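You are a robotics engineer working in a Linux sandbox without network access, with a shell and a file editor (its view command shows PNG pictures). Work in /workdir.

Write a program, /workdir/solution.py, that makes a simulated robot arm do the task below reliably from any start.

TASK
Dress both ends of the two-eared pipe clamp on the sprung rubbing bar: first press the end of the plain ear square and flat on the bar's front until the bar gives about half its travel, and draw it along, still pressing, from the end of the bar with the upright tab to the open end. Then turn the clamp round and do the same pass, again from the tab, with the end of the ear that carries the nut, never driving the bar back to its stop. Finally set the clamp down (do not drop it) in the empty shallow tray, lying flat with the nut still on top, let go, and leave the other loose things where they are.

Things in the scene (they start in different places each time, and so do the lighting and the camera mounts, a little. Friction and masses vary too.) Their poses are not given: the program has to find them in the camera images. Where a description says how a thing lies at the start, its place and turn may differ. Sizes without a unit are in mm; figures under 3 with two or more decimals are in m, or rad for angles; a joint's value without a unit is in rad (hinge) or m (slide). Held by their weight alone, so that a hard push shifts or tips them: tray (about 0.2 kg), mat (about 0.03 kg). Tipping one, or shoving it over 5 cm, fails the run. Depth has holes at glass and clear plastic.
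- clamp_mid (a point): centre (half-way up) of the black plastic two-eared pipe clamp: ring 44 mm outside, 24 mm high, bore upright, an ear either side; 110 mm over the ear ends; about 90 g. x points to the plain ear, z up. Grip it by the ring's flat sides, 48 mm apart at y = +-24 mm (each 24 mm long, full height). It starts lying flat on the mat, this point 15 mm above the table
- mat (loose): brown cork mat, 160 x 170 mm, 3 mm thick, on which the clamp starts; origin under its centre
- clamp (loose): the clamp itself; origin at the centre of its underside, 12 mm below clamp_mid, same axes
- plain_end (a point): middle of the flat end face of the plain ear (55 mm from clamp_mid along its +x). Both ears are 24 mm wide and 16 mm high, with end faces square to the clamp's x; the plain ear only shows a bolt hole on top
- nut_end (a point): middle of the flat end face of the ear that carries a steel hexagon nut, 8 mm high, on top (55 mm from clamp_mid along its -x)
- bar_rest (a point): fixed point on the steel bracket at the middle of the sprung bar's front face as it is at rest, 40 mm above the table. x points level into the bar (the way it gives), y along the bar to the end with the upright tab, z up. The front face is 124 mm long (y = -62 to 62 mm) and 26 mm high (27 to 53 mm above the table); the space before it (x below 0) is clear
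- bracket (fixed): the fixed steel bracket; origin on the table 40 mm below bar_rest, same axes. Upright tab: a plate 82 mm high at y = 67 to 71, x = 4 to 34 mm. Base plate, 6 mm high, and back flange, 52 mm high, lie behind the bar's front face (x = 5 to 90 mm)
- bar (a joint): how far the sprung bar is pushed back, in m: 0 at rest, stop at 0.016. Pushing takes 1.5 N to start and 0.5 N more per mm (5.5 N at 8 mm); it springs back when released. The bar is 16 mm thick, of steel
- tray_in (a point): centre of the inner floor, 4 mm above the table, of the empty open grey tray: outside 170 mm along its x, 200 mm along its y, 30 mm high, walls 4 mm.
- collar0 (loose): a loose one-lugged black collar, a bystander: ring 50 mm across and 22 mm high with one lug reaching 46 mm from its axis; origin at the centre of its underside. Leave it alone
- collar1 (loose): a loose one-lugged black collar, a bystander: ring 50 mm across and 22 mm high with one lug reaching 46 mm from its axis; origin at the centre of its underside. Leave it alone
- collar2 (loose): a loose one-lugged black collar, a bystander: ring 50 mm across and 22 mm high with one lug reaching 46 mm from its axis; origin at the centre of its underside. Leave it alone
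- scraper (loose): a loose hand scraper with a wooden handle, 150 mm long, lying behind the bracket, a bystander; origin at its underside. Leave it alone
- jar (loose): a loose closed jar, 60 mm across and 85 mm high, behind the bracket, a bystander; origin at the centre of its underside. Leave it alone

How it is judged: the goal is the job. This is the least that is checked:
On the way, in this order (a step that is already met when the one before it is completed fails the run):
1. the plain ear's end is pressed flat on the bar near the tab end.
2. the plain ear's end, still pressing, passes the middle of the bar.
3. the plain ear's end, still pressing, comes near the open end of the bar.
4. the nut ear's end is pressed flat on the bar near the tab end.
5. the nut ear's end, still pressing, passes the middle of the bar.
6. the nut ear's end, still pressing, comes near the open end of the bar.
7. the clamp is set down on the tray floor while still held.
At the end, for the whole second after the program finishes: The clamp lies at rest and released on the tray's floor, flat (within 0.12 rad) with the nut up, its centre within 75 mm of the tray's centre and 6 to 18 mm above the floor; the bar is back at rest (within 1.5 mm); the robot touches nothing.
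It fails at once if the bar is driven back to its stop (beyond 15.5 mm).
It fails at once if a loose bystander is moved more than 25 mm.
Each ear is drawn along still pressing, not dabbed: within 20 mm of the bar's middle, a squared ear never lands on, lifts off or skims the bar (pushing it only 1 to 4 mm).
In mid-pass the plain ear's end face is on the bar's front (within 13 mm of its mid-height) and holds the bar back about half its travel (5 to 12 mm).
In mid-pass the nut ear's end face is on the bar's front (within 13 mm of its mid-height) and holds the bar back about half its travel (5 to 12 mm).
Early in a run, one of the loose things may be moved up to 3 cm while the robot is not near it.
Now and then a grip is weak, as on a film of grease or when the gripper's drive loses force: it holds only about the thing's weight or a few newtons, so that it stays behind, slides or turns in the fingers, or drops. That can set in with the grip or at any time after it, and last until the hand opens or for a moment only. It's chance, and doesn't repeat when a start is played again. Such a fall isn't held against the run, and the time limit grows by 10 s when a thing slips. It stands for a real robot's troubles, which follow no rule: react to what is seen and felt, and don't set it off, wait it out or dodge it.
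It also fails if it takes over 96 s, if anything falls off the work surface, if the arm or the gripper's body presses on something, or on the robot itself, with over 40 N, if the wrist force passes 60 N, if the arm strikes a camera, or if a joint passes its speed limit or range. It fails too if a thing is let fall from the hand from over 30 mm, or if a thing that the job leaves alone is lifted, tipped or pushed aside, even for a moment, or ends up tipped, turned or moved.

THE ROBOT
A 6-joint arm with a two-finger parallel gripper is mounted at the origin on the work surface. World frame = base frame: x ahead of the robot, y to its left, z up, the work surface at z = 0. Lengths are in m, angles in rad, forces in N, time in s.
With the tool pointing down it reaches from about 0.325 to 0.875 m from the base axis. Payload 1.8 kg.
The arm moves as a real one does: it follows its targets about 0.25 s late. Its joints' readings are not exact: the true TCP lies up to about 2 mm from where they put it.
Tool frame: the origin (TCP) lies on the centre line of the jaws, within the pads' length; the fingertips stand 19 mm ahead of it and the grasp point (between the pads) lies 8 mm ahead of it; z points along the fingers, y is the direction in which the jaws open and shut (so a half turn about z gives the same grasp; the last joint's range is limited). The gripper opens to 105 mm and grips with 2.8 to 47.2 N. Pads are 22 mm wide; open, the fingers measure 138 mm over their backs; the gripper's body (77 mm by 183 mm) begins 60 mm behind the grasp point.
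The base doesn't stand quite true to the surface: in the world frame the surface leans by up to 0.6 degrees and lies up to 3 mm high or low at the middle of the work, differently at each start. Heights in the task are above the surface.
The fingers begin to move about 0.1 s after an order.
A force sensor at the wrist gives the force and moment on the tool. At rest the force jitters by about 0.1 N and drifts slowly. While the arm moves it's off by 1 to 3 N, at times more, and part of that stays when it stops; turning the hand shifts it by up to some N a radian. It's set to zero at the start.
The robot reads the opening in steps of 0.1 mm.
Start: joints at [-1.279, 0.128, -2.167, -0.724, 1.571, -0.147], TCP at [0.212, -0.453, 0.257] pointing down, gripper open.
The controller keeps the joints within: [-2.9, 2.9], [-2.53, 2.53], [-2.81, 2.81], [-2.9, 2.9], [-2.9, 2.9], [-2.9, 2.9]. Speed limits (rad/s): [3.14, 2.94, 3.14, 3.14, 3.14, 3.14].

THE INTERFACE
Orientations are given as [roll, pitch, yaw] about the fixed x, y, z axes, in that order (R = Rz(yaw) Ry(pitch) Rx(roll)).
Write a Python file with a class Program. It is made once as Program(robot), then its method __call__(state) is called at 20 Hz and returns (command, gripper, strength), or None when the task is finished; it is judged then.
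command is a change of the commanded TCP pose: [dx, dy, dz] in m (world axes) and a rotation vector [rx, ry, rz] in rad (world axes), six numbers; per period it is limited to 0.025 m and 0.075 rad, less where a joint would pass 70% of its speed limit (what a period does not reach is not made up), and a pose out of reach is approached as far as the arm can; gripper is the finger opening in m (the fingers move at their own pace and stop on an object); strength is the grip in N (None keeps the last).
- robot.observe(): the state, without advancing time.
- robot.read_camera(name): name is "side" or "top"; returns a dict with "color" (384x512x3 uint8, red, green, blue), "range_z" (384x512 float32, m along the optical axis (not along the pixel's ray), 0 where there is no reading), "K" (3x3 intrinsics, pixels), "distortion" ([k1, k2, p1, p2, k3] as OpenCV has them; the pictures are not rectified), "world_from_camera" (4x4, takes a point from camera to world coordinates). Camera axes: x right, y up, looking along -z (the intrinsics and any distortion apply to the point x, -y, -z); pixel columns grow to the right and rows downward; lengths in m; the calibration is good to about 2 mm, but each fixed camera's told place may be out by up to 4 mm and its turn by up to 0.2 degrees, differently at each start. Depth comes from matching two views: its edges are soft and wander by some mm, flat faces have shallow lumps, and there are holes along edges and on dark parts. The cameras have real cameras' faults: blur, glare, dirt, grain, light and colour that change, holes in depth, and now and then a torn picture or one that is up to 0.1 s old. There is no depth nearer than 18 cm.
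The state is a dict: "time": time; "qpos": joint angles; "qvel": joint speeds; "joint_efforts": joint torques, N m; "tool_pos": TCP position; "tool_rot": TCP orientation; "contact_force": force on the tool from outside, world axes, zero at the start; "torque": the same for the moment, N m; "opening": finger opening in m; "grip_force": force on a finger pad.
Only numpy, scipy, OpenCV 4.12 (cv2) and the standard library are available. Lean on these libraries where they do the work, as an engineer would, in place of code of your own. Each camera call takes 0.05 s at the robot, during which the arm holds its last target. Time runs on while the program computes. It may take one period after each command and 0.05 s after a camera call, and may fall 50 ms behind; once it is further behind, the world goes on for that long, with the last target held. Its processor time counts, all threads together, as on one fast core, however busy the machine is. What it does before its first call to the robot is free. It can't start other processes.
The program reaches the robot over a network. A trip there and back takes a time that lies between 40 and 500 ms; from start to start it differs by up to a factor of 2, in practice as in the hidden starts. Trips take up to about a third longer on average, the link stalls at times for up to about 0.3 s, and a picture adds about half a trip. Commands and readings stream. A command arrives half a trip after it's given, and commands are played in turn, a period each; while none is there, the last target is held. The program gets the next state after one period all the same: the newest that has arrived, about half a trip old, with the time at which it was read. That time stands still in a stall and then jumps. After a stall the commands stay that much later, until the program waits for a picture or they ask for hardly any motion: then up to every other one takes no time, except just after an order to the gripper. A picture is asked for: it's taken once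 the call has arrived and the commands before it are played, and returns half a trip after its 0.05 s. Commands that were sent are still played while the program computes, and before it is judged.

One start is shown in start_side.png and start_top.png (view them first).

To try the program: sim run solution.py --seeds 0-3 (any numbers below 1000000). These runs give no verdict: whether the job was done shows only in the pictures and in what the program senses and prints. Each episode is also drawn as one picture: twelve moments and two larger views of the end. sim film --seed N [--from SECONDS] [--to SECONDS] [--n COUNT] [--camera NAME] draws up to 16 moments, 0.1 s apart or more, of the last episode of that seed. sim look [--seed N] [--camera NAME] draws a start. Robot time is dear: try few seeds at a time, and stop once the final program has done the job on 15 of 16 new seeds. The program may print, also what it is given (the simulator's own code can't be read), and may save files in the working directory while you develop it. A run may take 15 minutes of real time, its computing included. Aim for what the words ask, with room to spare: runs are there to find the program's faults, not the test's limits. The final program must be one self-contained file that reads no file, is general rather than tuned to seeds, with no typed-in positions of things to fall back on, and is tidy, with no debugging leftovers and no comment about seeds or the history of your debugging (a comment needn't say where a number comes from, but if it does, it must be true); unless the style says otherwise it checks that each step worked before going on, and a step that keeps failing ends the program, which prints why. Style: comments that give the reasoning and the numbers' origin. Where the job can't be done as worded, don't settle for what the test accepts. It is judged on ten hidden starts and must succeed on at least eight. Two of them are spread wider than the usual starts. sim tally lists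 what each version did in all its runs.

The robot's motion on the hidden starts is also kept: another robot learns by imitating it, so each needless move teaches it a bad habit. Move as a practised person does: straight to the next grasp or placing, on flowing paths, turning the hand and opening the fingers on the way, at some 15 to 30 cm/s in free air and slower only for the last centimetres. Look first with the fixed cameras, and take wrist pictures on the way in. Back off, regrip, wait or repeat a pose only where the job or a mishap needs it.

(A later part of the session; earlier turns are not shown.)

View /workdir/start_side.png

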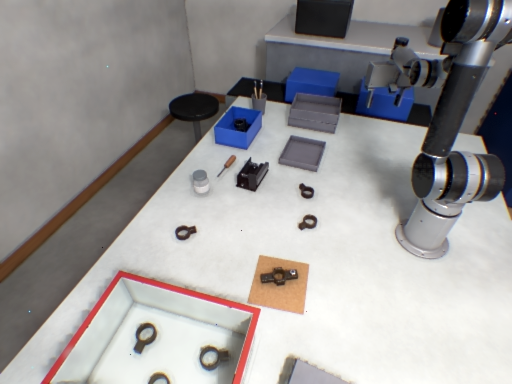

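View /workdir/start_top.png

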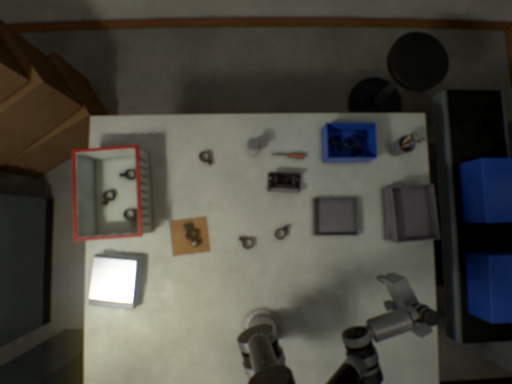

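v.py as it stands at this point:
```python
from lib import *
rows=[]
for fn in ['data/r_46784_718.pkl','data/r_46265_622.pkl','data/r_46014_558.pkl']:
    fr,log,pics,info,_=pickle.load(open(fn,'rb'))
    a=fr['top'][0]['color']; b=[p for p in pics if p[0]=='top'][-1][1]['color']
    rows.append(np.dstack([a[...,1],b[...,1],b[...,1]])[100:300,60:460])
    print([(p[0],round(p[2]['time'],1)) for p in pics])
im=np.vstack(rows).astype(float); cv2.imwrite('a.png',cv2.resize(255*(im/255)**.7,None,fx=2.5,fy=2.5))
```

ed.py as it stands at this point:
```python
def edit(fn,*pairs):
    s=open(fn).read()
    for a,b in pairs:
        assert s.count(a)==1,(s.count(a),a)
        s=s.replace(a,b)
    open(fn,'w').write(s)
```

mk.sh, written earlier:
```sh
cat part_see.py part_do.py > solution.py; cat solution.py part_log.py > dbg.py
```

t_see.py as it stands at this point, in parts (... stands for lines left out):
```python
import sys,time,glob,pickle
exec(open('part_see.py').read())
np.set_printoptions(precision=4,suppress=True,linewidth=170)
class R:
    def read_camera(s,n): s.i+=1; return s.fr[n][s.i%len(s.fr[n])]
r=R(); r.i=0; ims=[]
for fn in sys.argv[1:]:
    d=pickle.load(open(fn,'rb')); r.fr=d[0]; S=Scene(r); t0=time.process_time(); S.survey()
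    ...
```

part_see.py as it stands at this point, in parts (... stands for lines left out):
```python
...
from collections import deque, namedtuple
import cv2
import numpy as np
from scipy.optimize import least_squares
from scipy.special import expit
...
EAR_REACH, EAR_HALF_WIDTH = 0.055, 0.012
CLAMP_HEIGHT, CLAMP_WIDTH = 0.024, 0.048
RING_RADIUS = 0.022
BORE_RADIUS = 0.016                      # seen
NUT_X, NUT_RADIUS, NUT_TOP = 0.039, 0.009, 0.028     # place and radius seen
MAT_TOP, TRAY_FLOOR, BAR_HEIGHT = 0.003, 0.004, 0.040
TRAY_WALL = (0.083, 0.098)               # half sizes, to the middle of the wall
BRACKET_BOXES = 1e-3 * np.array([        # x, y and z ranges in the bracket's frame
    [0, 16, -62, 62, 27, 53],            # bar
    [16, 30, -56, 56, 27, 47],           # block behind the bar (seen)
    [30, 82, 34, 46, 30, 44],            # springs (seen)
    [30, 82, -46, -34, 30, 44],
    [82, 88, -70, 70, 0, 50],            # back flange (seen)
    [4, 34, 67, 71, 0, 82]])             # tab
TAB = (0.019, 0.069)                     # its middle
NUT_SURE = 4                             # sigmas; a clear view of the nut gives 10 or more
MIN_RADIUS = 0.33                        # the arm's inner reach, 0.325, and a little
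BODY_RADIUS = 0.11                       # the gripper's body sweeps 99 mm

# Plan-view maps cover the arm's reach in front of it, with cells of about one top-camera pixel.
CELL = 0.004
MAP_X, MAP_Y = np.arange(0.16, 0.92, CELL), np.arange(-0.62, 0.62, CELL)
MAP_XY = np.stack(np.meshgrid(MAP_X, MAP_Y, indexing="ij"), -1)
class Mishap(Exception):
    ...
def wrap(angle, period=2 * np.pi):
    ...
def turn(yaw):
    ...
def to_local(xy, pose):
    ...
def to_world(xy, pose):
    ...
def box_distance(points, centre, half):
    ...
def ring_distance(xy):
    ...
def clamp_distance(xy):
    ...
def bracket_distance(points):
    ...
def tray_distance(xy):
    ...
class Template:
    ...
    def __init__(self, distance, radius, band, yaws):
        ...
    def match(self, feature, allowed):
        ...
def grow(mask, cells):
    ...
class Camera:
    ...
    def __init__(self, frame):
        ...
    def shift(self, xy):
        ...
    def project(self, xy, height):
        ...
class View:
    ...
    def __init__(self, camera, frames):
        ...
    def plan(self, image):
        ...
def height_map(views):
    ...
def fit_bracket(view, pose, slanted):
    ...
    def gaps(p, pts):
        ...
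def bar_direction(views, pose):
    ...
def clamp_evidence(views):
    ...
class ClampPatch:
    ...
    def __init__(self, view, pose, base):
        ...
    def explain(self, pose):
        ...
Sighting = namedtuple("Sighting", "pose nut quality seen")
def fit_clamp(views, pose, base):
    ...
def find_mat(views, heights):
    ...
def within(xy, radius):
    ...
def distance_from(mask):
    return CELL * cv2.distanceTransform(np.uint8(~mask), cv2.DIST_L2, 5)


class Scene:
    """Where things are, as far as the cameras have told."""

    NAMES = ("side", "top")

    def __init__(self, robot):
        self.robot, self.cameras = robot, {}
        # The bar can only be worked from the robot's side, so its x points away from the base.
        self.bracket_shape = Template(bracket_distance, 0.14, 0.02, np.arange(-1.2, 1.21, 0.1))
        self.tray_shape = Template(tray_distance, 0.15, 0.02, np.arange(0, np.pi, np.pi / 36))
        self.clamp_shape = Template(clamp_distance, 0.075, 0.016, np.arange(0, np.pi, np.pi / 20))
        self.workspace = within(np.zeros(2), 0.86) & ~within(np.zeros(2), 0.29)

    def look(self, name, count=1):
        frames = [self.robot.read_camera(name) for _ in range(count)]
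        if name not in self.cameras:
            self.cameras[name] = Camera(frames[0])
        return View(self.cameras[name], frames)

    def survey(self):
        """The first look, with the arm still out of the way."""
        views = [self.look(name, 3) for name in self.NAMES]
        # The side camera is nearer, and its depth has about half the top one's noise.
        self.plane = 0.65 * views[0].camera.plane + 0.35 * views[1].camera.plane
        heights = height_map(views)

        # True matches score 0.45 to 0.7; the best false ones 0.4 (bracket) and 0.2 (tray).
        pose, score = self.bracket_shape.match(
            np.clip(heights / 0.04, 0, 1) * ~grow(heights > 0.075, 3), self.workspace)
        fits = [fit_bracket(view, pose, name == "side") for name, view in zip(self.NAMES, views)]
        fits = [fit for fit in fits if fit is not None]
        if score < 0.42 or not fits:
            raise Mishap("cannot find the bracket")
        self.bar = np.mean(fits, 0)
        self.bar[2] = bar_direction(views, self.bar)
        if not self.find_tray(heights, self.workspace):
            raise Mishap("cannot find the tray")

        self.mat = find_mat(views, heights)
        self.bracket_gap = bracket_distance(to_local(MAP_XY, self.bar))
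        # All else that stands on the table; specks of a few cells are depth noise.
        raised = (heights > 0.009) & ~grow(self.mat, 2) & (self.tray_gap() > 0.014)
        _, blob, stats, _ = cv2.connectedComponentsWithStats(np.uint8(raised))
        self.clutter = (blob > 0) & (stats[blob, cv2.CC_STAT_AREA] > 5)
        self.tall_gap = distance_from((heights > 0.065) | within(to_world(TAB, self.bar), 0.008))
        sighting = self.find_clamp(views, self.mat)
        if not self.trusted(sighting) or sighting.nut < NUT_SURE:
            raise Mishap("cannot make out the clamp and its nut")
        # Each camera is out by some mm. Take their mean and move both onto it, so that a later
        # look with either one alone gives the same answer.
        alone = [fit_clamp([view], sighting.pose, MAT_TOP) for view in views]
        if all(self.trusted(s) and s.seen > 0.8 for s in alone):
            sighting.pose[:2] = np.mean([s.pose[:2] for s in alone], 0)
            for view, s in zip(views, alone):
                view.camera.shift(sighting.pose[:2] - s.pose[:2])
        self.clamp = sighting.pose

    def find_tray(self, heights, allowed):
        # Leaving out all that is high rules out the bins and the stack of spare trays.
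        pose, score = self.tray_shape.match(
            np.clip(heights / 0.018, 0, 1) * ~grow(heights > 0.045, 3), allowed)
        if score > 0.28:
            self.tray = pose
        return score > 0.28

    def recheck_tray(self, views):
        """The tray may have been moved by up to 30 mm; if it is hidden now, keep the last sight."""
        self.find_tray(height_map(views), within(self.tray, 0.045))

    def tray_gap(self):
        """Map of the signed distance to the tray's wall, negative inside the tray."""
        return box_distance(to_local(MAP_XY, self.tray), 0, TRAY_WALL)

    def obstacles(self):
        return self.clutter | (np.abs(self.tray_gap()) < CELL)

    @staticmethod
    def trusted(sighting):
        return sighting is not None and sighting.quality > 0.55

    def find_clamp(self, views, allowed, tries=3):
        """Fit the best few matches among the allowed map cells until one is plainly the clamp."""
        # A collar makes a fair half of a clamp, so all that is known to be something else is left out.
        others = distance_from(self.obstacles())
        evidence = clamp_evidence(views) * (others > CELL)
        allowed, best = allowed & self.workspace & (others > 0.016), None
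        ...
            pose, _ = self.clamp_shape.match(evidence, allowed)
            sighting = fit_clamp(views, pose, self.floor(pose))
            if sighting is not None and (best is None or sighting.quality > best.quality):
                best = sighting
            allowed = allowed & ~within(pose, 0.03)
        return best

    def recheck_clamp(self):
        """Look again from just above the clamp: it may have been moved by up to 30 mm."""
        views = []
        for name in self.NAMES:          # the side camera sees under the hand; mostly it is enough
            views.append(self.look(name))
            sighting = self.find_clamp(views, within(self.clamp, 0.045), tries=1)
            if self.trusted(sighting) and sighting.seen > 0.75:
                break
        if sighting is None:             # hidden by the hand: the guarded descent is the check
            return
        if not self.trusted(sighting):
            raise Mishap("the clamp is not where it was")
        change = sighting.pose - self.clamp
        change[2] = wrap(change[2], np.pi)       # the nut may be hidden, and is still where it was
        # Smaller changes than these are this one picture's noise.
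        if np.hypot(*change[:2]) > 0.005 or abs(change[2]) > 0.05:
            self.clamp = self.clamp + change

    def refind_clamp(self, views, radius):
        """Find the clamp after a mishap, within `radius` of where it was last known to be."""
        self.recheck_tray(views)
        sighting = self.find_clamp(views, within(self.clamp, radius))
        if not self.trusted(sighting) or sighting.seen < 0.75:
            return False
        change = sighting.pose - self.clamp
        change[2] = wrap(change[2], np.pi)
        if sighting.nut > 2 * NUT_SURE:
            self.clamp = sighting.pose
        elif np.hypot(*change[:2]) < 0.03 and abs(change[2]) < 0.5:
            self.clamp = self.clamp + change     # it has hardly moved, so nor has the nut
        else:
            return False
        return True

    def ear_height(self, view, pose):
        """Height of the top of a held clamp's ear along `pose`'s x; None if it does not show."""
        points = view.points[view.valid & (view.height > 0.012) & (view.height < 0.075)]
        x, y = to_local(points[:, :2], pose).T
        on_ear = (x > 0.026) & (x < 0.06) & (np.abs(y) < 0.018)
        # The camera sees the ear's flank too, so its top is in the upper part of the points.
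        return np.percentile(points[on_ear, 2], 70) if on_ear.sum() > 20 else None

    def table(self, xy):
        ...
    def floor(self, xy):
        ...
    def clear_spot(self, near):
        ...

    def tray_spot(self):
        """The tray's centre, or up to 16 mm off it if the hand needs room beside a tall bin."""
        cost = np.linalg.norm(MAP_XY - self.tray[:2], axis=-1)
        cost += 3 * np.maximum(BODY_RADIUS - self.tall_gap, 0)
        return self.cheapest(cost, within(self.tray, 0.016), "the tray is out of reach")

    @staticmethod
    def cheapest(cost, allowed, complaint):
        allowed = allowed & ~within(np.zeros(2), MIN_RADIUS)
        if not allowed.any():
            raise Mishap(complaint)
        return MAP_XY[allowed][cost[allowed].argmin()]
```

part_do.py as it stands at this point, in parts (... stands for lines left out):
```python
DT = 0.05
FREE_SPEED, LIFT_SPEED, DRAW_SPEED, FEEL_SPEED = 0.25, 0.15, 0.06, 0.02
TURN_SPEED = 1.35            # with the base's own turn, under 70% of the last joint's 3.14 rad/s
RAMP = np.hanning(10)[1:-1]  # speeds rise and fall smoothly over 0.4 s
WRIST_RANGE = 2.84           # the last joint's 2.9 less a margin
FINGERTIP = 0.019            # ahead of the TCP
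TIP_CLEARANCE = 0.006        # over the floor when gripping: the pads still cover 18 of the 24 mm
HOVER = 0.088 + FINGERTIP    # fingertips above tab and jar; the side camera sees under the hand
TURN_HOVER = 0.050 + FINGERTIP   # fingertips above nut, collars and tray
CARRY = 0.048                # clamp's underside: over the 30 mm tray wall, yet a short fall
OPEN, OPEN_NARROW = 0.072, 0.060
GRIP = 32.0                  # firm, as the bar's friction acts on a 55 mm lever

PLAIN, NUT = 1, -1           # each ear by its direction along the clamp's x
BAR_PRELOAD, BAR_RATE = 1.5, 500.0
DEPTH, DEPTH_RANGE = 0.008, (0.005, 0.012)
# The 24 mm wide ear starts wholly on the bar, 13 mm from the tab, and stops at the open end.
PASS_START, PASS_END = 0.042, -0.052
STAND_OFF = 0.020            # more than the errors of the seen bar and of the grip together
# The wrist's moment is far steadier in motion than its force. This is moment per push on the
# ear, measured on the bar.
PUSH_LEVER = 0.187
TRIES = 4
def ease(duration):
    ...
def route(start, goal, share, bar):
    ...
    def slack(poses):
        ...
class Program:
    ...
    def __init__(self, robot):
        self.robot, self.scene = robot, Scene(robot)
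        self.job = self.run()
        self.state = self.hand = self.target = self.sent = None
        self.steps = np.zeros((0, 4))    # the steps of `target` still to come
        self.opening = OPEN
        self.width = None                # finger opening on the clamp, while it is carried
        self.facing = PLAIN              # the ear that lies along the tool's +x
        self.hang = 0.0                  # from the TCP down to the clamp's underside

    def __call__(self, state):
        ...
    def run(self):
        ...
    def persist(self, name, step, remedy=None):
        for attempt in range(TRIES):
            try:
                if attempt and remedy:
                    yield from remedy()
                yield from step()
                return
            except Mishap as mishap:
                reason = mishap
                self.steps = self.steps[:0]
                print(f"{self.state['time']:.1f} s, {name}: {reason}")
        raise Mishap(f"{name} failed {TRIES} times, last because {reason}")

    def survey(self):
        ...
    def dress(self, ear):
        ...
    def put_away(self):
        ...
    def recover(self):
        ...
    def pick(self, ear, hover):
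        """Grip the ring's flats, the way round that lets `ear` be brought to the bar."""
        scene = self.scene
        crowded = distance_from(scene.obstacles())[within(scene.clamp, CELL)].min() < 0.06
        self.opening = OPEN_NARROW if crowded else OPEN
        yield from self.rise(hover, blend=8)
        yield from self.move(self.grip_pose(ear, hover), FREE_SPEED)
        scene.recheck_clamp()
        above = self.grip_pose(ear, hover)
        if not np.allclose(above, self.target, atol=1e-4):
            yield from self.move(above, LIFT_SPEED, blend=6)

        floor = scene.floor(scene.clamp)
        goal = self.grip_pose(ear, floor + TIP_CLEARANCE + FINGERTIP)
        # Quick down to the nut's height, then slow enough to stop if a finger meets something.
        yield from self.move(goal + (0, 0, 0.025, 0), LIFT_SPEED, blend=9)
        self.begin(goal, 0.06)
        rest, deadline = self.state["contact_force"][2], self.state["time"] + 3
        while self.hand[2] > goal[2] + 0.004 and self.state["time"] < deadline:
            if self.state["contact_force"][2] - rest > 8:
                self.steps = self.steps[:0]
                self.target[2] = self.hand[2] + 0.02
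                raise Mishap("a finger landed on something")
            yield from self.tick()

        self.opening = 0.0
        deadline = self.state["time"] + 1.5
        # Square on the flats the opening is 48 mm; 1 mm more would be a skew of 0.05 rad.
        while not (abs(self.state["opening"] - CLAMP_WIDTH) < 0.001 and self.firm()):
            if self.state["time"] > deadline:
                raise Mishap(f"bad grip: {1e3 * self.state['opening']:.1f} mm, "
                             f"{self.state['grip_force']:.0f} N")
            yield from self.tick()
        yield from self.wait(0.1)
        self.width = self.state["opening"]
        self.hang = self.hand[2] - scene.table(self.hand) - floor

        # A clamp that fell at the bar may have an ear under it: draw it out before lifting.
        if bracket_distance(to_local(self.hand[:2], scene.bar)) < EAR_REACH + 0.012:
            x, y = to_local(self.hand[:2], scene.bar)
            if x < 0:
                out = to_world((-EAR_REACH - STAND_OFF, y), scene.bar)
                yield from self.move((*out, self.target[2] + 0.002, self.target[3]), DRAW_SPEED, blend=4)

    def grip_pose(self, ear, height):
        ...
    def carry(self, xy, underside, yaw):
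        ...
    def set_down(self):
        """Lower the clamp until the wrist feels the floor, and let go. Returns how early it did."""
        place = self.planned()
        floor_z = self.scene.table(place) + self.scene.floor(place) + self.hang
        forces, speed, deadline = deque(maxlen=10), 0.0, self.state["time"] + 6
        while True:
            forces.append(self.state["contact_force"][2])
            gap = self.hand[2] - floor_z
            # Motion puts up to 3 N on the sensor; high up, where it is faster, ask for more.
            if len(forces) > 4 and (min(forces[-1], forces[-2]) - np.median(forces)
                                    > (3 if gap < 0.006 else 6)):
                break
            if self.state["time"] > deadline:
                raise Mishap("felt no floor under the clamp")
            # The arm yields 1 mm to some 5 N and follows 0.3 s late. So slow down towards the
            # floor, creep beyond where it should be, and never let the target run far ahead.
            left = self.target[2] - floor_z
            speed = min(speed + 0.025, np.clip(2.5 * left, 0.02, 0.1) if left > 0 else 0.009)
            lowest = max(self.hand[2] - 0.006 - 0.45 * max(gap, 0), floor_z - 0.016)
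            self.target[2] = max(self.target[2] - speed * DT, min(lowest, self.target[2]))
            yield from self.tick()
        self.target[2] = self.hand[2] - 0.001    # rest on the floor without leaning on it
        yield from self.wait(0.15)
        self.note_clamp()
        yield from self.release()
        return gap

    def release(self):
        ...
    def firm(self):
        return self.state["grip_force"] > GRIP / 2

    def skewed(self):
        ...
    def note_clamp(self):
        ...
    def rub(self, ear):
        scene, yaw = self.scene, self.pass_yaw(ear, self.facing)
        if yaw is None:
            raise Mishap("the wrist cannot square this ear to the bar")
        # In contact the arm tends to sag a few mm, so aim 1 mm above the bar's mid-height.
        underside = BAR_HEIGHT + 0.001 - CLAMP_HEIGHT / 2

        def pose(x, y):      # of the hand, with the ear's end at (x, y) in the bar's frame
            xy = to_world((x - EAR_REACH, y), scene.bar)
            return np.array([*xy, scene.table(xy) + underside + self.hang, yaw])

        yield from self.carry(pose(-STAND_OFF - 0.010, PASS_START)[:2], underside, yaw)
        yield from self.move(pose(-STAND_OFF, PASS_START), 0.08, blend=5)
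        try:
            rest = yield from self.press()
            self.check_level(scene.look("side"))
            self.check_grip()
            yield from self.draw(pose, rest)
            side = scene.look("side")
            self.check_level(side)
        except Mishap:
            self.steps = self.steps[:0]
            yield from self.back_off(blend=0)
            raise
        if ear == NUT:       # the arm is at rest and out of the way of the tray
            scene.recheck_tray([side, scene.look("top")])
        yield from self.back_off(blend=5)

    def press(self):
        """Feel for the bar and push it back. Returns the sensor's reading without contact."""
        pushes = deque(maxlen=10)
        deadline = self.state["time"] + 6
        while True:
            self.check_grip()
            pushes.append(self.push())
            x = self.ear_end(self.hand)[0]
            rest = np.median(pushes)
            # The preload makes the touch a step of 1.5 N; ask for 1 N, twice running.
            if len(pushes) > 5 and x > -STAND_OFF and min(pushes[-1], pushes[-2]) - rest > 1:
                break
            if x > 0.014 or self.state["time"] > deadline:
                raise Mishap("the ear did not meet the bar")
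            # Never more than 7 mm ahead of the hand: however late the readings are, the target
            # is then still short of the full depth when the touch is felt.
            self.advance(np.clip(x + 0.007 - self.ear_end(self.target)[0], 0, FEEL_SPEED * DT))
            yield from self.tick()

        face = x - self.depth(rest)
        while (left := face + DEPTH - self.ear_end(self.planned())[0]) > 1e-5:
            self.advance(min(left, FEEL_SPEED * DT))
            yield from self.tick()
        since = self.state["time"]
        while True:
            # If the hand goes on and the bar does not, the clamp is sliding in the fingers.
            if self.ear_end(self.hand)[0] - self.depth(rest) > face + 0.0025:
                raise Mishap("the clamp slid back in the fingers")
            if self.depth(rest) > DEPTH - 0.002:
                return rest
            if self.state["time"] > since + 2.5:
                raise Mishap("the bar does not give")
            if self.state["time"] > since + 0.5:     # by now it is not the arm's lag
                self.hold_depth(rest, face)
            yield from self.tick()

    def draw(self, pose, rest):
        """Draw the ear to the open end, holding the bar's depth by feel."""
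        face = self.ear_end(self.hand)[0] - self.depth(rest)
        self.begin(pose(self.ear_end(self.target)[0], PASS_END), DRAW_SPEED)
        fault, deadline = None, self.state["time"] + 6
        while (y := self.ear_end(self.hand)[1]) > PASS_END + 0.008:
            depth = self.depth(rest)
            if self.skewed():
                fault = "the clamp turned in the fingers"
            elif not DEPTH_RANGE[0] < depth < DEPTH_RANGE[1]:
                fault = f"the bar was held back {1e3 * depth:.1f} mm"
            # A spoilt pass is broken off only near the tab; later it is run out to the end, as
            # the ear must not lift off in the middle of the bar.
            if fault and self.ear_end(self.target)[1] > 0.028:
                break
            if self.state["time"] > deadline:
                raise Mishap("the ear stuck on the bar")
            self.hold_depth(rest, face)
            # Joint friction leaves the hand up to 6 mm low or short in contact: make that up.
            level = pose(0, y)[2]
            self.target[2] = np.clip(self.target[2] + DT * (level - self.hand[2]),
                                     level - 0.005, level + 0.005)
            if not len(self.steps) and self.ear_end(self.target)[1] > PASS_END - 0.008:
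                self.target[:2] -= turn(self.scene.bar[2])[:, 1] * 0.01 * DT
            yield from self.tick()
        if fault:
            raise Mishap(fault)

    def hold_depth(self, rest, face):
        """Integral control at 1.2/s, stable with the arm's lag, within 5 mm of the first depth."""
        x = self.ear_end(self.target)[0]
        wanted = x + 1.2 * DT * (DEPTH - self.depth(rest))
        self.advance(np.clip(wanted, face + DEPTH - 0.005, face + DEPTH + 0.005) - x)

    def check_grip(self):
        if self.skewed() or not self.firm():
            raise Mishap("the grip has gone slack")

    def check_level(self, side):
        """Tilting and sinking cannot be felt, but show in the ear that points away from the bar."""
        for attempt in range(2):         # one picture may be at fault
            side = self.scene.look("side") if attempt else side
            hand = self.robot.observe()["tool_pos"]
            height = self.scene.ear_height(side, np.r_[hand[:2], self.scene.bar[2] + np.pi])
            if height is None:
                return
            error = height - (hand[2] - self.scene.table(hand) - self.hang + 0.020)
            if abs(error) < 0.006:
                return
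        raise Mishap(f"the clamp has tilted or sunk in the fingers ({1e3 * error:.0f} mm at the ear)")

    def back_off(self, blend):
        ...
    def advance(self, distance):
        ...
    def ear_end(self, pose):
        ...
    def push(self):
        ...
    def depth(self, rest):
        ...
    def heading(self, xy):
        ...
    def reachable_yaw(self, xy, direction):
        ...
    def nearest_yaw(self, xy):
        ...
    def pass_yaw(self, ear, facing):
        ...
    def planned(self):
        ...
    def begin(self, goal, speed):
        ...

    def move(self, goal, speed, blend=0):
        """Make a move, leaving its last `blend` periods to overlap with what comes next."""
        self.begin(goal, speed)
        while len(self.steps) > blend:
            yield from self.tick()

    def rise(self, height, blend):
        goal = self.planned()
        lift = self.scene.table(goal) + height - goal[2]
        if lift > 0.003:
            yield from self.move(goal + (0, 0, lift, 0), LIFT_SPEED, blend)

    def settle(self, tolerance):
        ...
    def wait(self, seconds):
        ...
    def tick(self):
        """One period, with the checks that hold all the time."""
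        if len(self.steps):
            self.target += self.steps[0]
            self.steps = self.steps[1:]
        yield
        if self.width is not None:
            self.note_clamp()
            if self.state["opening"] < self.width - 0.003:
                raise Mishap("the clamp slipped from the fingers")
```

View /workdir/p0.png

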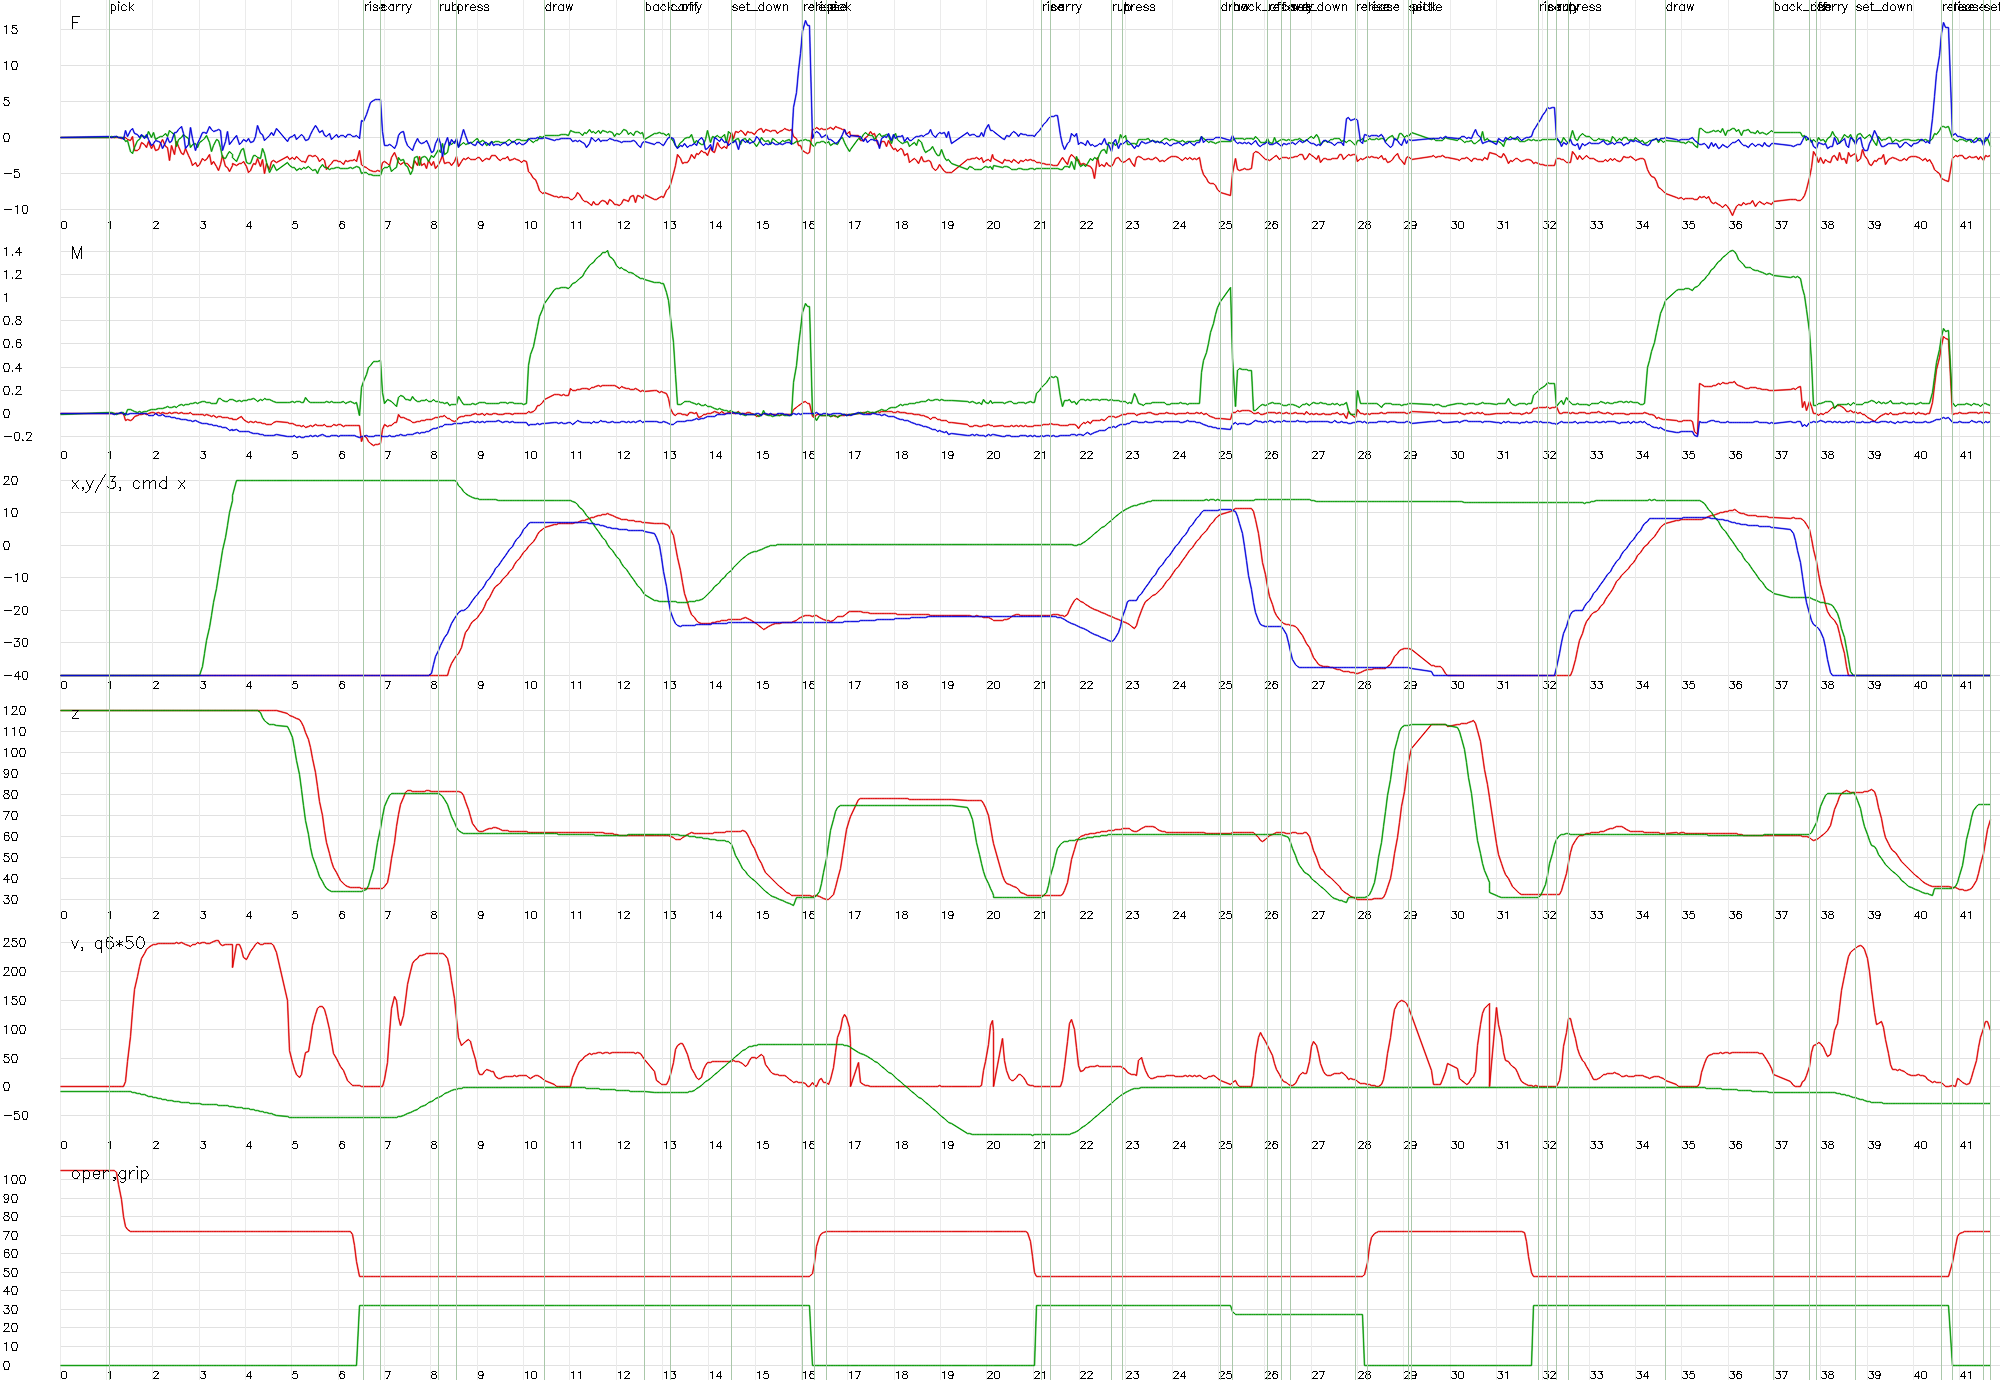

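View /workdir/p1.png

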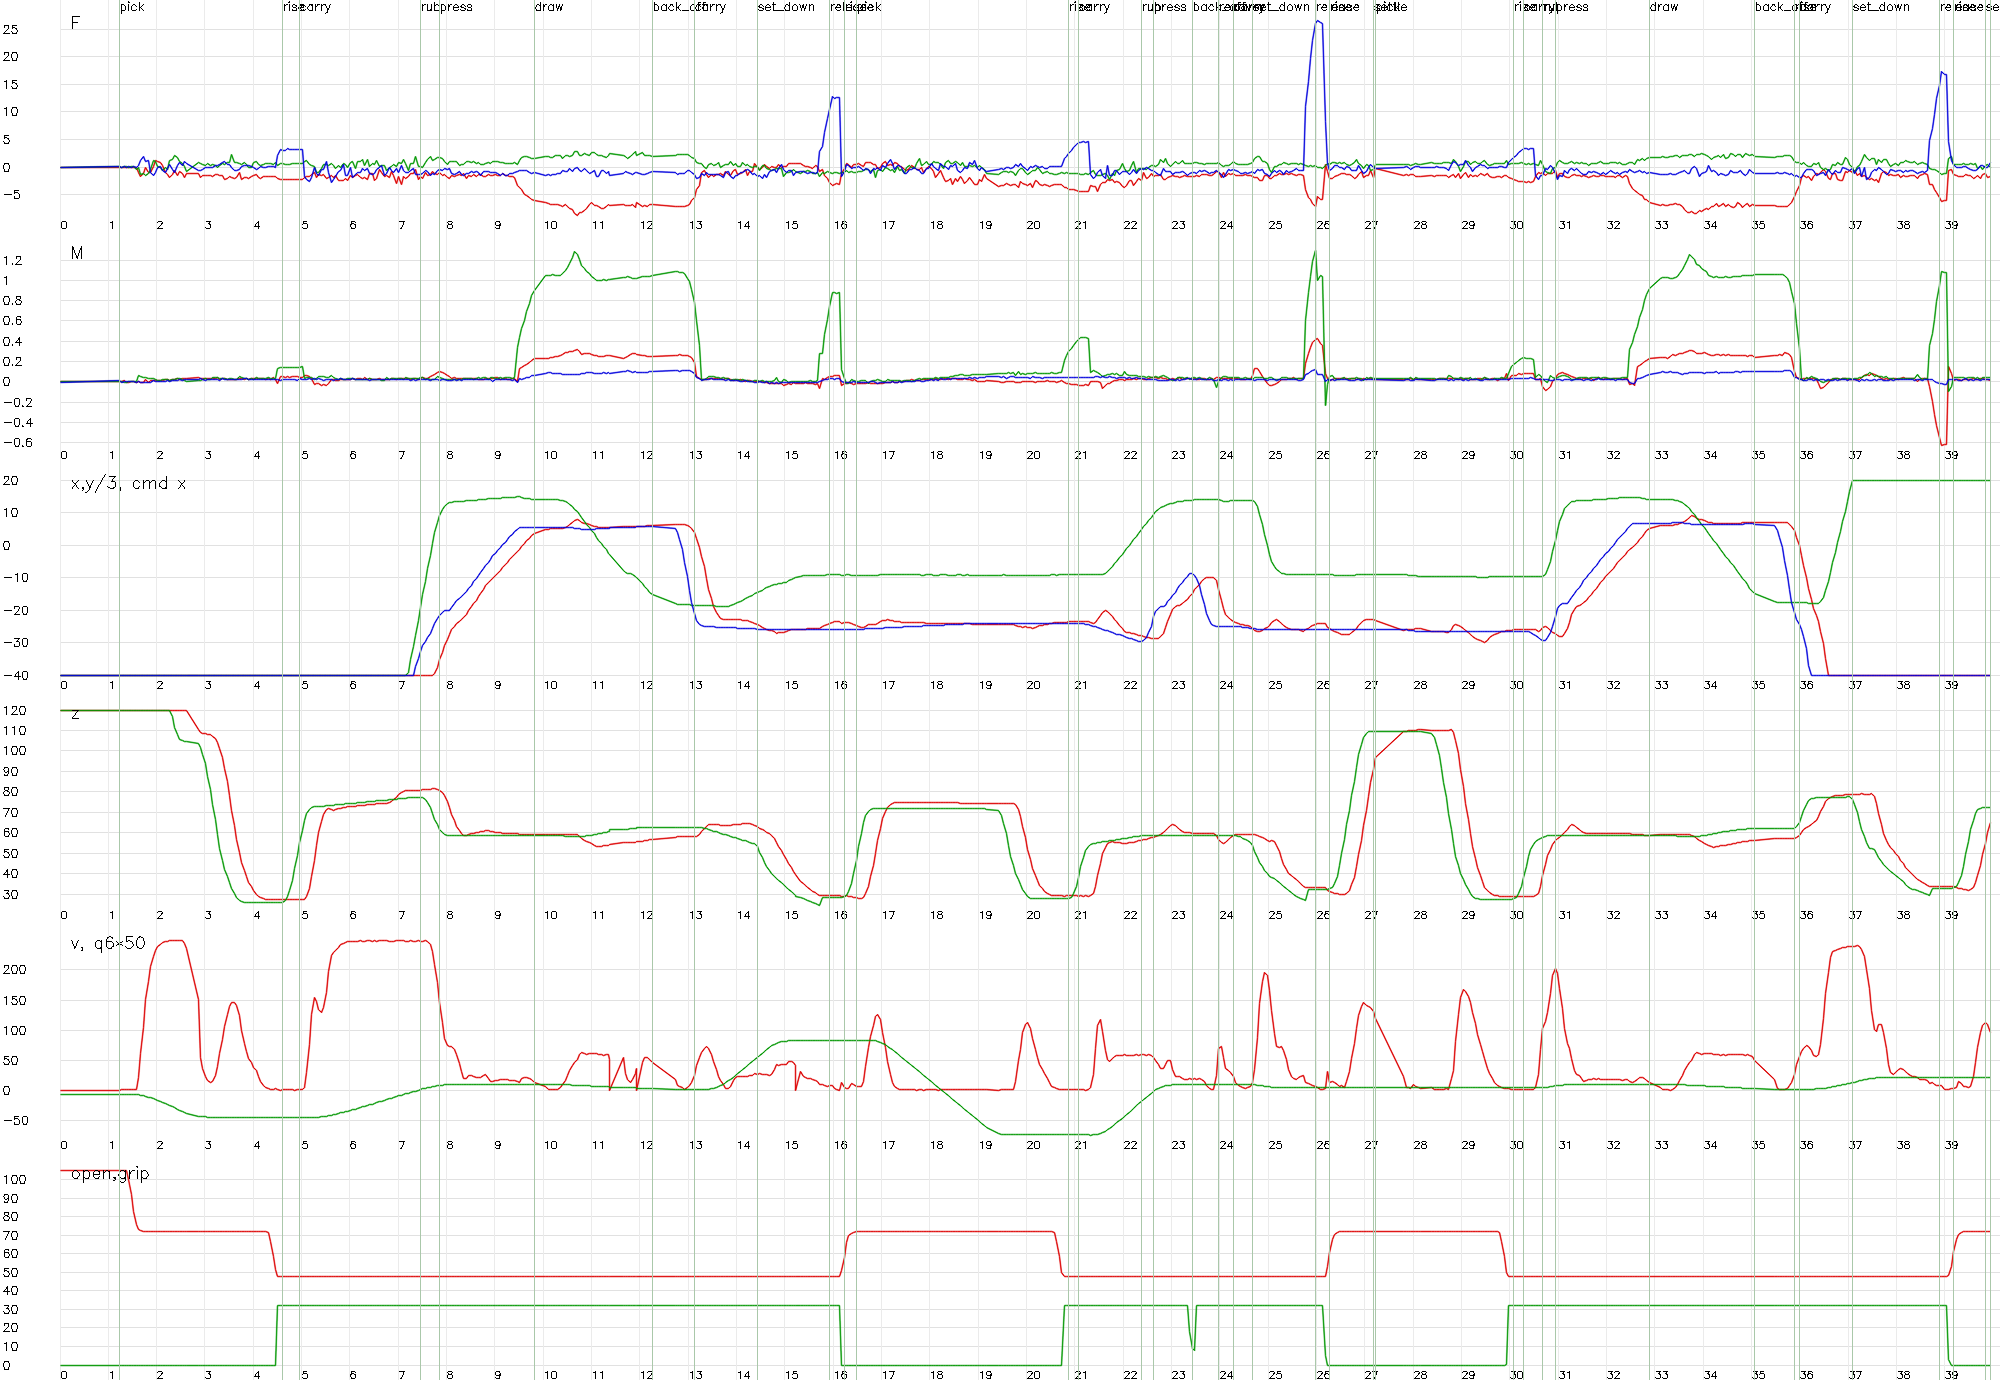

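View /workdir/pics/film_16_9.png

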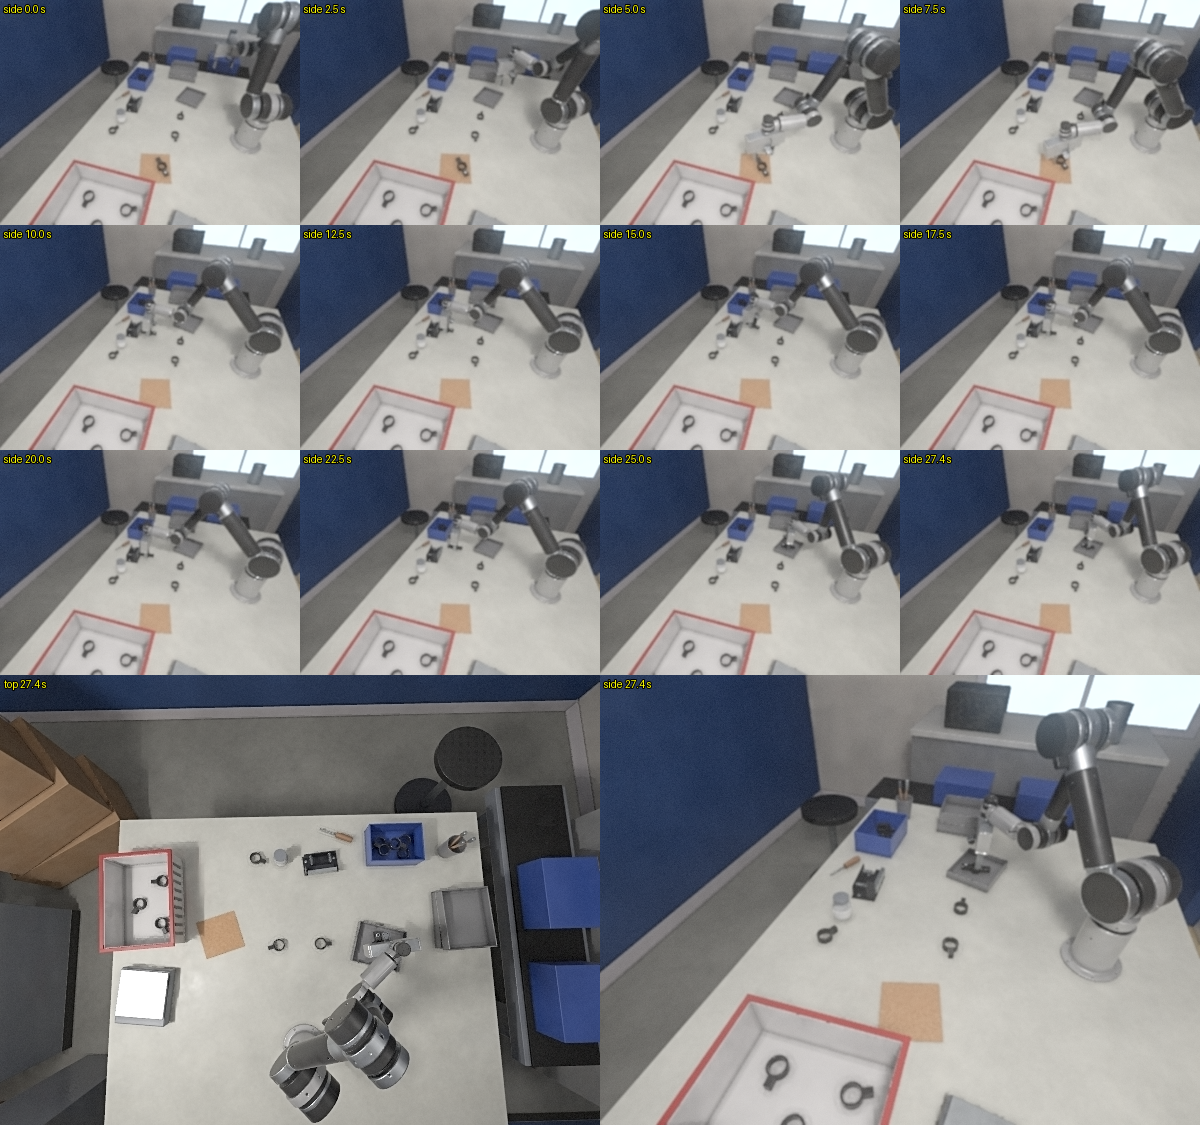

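```bash
cd /workdir; cat > v.py <<'E'
import sys,time,glob,pickle
exec(open('part_see.py').read())
np.set_printoptions(precision=3,suppress=True,linewidth=170)
class R:
    def read_camera(s,n): s.i+=1; return s.fr[n][s.i%len(s.fr[n])]
r=R(); r.i=0
for fn in sorted(glob.glob('data/r_*')):
    fr,log,pics,info,_=pickle.load(open(fn,'rb')); r.fr=fr; S=Scene(r); S.survey()
    gf=np.array([l[0]['grip_force'] for l in log if l[2] in('carry','rub','press','draw','back_off')])
    print(fn,'grip',np.unique(np.round(gf),return_counts=True))
    top=[p for p in pics if p[0]=='top'][-1]; side=[p for p in pics if p[0]=='side'][-1]
    V=[View(S.cameras['side'],[side[1]]),View(S.cameras['top'],[top[1]])]
    old=S.tray.copy(); S.recheck_tray(V); H=height_map(V)
    sc=S.tray_shape.match(np.clip(H/.018,0,1)*~grow(H>.045,3),within(old,.045))[1]
    out=[]
    for vv in (V[:1],V):
      for al in (within(S.clamp,.045),within(S.tray,.15),S.workspace&~within(top[2]['tool_pos'],.1)):
        f=S.find_clamp(vv,al); out.append(f and '%.2f/%.1f'%(f.quality,f.seen))
    print('   tray moved',(S.tray-old),'%.2f'%sc,'false:',out)
E
OMP_NUM_THREADS=1 python3 v.py
```

```text
data/r_44430_731.pkl grip (array([ 8.,  9., 18., 32.]), array([  1,   1,   1, 363]))
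   tray moved [-0.012 -0.008  0.   ] 0.52 false: ['0.51/1.0', '0.20/1.0', '0.20/1.0', '0.29/1.0', '0.21/1.0', '0.21/1.0']
data/r_46014_558.pkl grip (array([35.]), array([282]))
   tray moved [0.016 0.008 0.   ] 0.54 false: ['0.43/0.5', '0.22/1.0', '0.52/1.0', '0.29/1.0', '0.18/1.0', '0.47/1.0']
data/r_46174_600.pkl grip (array([32.]), array([302]))
   tray moved [-0.028  0.012  0.   ] 0.46 false: ['0.01/1.0', '0.45/1.0', '0.45/1.0', '0.07/1.0', '0.17/1.0', '0.23/1.0']
data/r_46265_622.pkl grip (array([35.]), array([336]))
   tray moved [ 0.02  -0.008  0.   ] 0.47 false: ['0.88/0.5', '0.24/1.0', '0.48/1.0', '0.15/1.0', '0.19/1.0', '0.51/1.0']
data/r_46784_718.pkl grip (array([ 3., 35.]), array([  9, 315]))
   tray moved [ 0.004 -0.016  0.   ] 0.52 false: ['0.48/0.8', '0.48/1.0', '0.44/0.8', '0.25/1.0', '0.18/1.0', '0.38/1.0']
data/r_46884_482.pkl grip (array([32.]), array([307]))
   tray moved [0.02  0.008 0.   ] 0.40 false: ['0.25/1.0', '0.43/1.0', '0.43/1.0', '0.20/1.0', '0.30/1.0', '0.29/1.0']
data/r_48776_617.pkl grip (array([32.]), array([318]))
   tray moved [0.016 0.004 0.   ] 0.50 false: ['0.39/1.0', '0.39/0.9', '0.59/1.0', '0.18/1.0', '0.25/1.0', '0.25/1.0']
data/r_49816_773.pkl grip (array([27., 29., 32.]), array([ 18,   1, 340]))
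   tray moved [0.024 0.    0.   ] 0.44 false: ['0.21/1.0', '0.40/0.9', '0.35/0.9', '0.23/1.0', '0.21/1.0', '0.21/1.0']
```

```bash
cd /workdir; python3 - <<'E'
from ed import edit
s=open('part_see.py').read()
a=s.index('    def recheck_clamp(self):'); b=s.index('    def refind_clamp(')
s=s[:a]+'''    def change(self, sighting):
        """From the known pose to a sighting, taking the nut to be on the same side as before."""
        change = sighting.pose - self.clamp
        change[2] = wrap(change[2], np.pi)
        return change

    def recheck_clamp(self):
        """Look again from just above the clamp, which may have been moved by up to 30 mm.

        A new place is only believed once a second picture agrees with it.
        """
        for _ in range(3):
            views = []
            for name in self.NAMES:      # the side camera sees under the hand; mostly it is enough
                views.append(self.look(name))
                sighting = self.find_clamp(views, within(self.clamp, 0.045), tries=1)
                if sighting is not None and sighting.quality > FAIR_FIT:
                    change = self.change(sighting)
                    if np.hypot(*change[:2]) < 0.005 and abs(change[2]) < 0.06:
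                        return           # that much is one picture's noise
                    if sighting.quality > GOOD_FIT and sighting.seen > 0.75:
                        break
            if sighting is None:         # hidden by the hand: the guarded descent is the check
                return
            if sighting.quality > GOOD_FIT:
                self.clamp = self.clamp + self.change(sighting)
        raise Mishap("the clamp is not where it was")

'''+s[b:]
open('part_see.py','w').write(s)
edit('part_see.py',
('''    @staticmethod
    def trusted(sighting):
        return sighting is not None and sighting.quality > 0.55

''',''),
("        if not self.trusted(sighting) or sighting.nut < NUT_SURE:","        if sighting is None or sighting.quality < FAIR_FIT or sighting.nut < NUT_SURE:"),
("if all(self.trusted(s) and s.seen > 0.8 for s in alone):","if all(s is not None and s.quality > GOOD_FIT and s.seen > 0.75 for s in alone):"),
('''        if not self.trusted(sighting) or sighting.seen < 0.75:
            return False
        change = sighting.pose - self.clamp
        change[2] = wrap(change[2], np.pi)
''','''        if sighting is None or sighting.quality < GOOD_FIT or sighting.seen < 0.75:
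            return False
        change = self.change(sighting)
'''),
("NUT_SURE = 4                             # sigmas; a clear view of the nut gives 10 or more\n",
'''# With both views the clamp fits at 0.6 to 0.9 and other things at up to about 0.5. A fair fit is
# enough where nothing else can be: on the mat, or just where the clamp is expected.
GOOD_FIT, FAIR_FIT = 0.55, 0.35
NUT_SURE = 4                             # sigmas; a clear view of the nut gives 10 or more
'''),
('''        """Height of the top of a held clamp's ear along `pose`'s x; None if it does not show."""''','''        """Height of a held clamp's ear that lies along `pose`'s x; None if it does not show."""'''),
)
edit('part_do.py',
("DEPTH, DEPTH_RANGE = 0.008, (0.005, 0.012)","# Joint friction makes the hand stray up to 3 mm into the bar but hardly out of it, so aim a\n# little under half travel.\nDEPTH, DEPTH_RANGE = 0.0075, (0.005, 0.012)"),
("> DEPTH - 0.002:","> DEPTH - 0.0015:"),
("Integral control at 1.2/s,","Integral control at 1.8/s,"),("x + 1.2 * DT","x + 1.8 * DT"),
("[1] > 0.028:","[1] > 0.024:"),
('''            # A spoilt pass is broken off only near the tab; later it is run out to the end, as
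            # the ear must not lift off in the middle of the bar.''','''            # A spoilt pass is broken off only while the ear can stop short of the bar's middle
            # 40 mm, where it must not lift off; later it is run out to the end.'''),
("        self.facing = PLAIN  ","        self.faltered = False            # the pad force has dipped since this grip was taken\n        self.facing = PLAIN  "),
('''        self.width = self.state["opening"]
''','''        self.width, self.faltered = self.state["opening"], False
'''),
('''        return self.state["grip_force"] > GRIP / 2
''','''        """A sound grip reads the ordered force to within a newton, even while pressing."""
        return self.state["grip_force"] > 0.9 * GRIP
'''),
('''        if self.skewed() or not self.firm():
            raise Mishap("the grip has gone slack")
''','''        """After even a moment's weak grip the clamp cannot be trusted to sit square."""
        if self.skewed() or self.faltered:
            raise Mishap("the grip gave way")
'''),
('''            self.note_clamp()
            if self.state''','''            self.note_clamp()
            self.faltered |= not self.firm()
            if self.state'''),
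('''        yield from self.move(pose(-STAND_OFF, PASS_START)''','''        self.check_grip()
        yield from self.move(pose(-STAND_OFF, PASS_START)'''),
('''self.check_level(scene.look("side"))''','''self.check_level(ear, scene.look("side"))'''),
("self.check_level(side)","self.check_level(ear, side)"),
("def check_level(self, side):","def check_level(self, ear, side):"),
('''        for attempt in range(2):         # one''','''        # Over the underside, the nut ear measures 20.5 mm and the plain one 18, each to 1.5 mm.
        usual = 0.0205 if ear == PLAIN else 0.018
        for attempt in range(2):         # one'''),
("self.hang + 0.020)\n            if abs(error) < 0.006:","self.hang + usual)\n            if abs(error) < 0.0055:"),
('''                reason = mishap
                self.steps = self.steps[:0]
''','''                reason = mishap
                self.halt()
'''),
('''                self.steps = self.steps[:0]
                self.target[2] = self.hand[2] + 0.02''','''                self.target[2] = self.hand[2] + 0.02'''),
('''            self.steps = self.steps[:0]
            yield from self.back_off''','''            self.halt()
            yield from self.back_off'''),
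('''    def rise(self''','''    def halt(self):
        self.steps = np.zeros((0, 4))

    def rise(self'''),
)
E
sh mk.sh
cat > inj.py <<'E'

_P=Program
class Program(_P):
    done=()
    drop=0
    def fault(s,out,tag):
        y=s.ear_end(s.hand)[1]; d=np.linalg.norm(s.hand[:2]-s.scene.tray[:2]) if hasattr(s.scene,'tray') else 9
        if 'off' in MODE and 'off' not in s.done: s.done+=('off',); s.scene.clamp+=(.02,-.018,.15)
        for k,c in (('carry',tag=='carry' and .13<abs(y)<.17),('draw',tag=='draw' and y<-.025 and len(s.passes)==MODE.count('+')+1),
                    ('mid',tag=='carry' and len(s.passes)>=2 and .17<d<.2),('tray',tag in('carry','set_down') and len(s.passes)>=2 and d<.045)):
            if k in MODE and k not in s.done and c and s.width is not None: s.done+=(k,); s.drop=4; print('inject',k,s.state['time'])
        if s.drop: s.drop-=1; return out[0],.054,out[2]
        return out
E
(cat dbg.py; echo "MODE='off carry draw'"; cat inj.py) > i1.py
(cat dbg.py; echo "MODE='mid tray'; WRIST_RANGE=2.0"; cat inj.py) > i2.py
sim run i1.py --seeds 10; sim run i2.py --seeds 1
```

```text
seed 10: ran (59.25 s, 0.61 s of it while the program computed)
  peaks (forces smoothed over 0.04 s; joint_speed as a share of its limit): {'wrist_N': 16.97, 'joint_speed': 0.48}
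  printed:
    inject carry 6.1833
    6.6 s, plain ear: the clamp slipped from the fingers
    17.9 s, plain ear: the clamp has tilted or sunk in the fingers (17 mm at the ear)
    inject draw 28.05
    28.5 s, plain ear: the clamp slipped from the fingers
    Done: both ears dressed and the clamp laid in the tray.
    see(0.384,-0.341,4.06) n43 q0.73 s1.0; see(0.384,-0.342,4.06) n22 q0.71 s1.0; see(0.384,-0.341,4.07) n18 q0.73 s1.0; see(0.453,-0.144,5.34) n16 q0.53 s0.6; see(0.455,-0.144,5.31) n33 q0.60 s1.0; see(0.456,-0.149,5.36) n3 q0.71 s0.9; ear 16.2; ear 17.8; down -0.6; see(0.489,0.008,-0.13) n11 q0.81 s1.0; see(0.490,0.008,6.15) n10 q0.82 s1.0; ear -0.1; see(0.490,-0.095,0.06) n9 q0.55 s1.0; see(0.489,-0.095,0.03) n5 q0.52 s1.0; ear 1.6; ear -0.7; down -0.0; see(0.494,0.005,4.61) n30 q0.80 s1.0; ear -3.1; ear -3.8; down -0.7
    pass y 41..-41 z 41..43 depth 0.0..10.2 face 0.4>9.1 yawerr 0.001
    pass y 42..-43 z 41..42 depth 6.0..10.4 face -1.6>-2.0 yawerr 0.008
    pass y 41..-44 z 41..42 depth 6.2..10.5 face 2.3>1.8 yawerr 0.002
    /workdir/data/r_49654_1060.pkl bar [ 0.583 -0.057 -0.137] tray [0.564 0.32  3.054] q6max 1.57
seed 10 drawn, picture: /workdir/pics/film_17_10.png
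1 run
seed 1: ran (62.13 s, 1.0 s of it while the program computed)
  peaks (forces smoothed over 0.04 s; joint_speed as a share of its limit): {'wrist_N': 45.85, 'joint_speed': 0.44}
  printed:
    inject mid 36.2583
    36.7 s, tray: the clamp slipped from the fingers
    inject tray 43.175
    43.7 s, tray: the clamp slipped from the fingers
    55.4 s, tray: bad grip: 22.3 mm, 32 N
    60.8 s, tray: bad grip: 22.3 mm, 32 N
    Stopped: tray failed 4 times, last because bad grip: 22.3 mm, 32 N.
    see(0.451,-0.407,1.98) n16 q0.79 s1.0; see(0.452,-0.416,1.96) n13 q0.79 s1.0; see(0.452,-0.415,1.99) n10 q0.79 s1.0; down -0.3; see(0.604,0.070,1.74) n13 q0.87 s1.0; see(0.604,0.070,1.74) n9 q0.85 s1.0; ear -1.0; ear -1.7; down 0.4; see(0.605,0.066,4.89) n11 q0.81 s1.0; ear -1.4; ear -3.3; see(0.490,0.126,3.98) n9 q0.69 s1.0; see(0.491,0.124,3.95) n0 q0.85 s0.9; see(0.403,0.270,0.04) n2 q0.50 s0.7; see(0.407,0.265,-0.06) n51 q0.63 s0.7; see(0.406,0.266,-0.05) n50 q0.63 s0.8; see(0.405,0.266,3.15) n17 q0.62 s0.8; see(0.406,0.265,3.11) n18 q0.65 s0.8; see(0.407,0.263,3.07) n27 q0.69 s0.8
    pass y 41..-43 z 41..42 depth 6.2..8.2 face 2.8>2.0 yawerr 0.008
    pass y 42..-44 z 41..42 depth 6.2..8.3 face 0.6>-0.1 yawerr 0.008
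    /workdir/data/r_46265_1096.pkl bar [0.681 0.077 0.184] tray [0.372 0.292 0.   ] q6max 1.77
seed 1 drawn, picture: /workdir/pics/film_18_1.png
1 run
```

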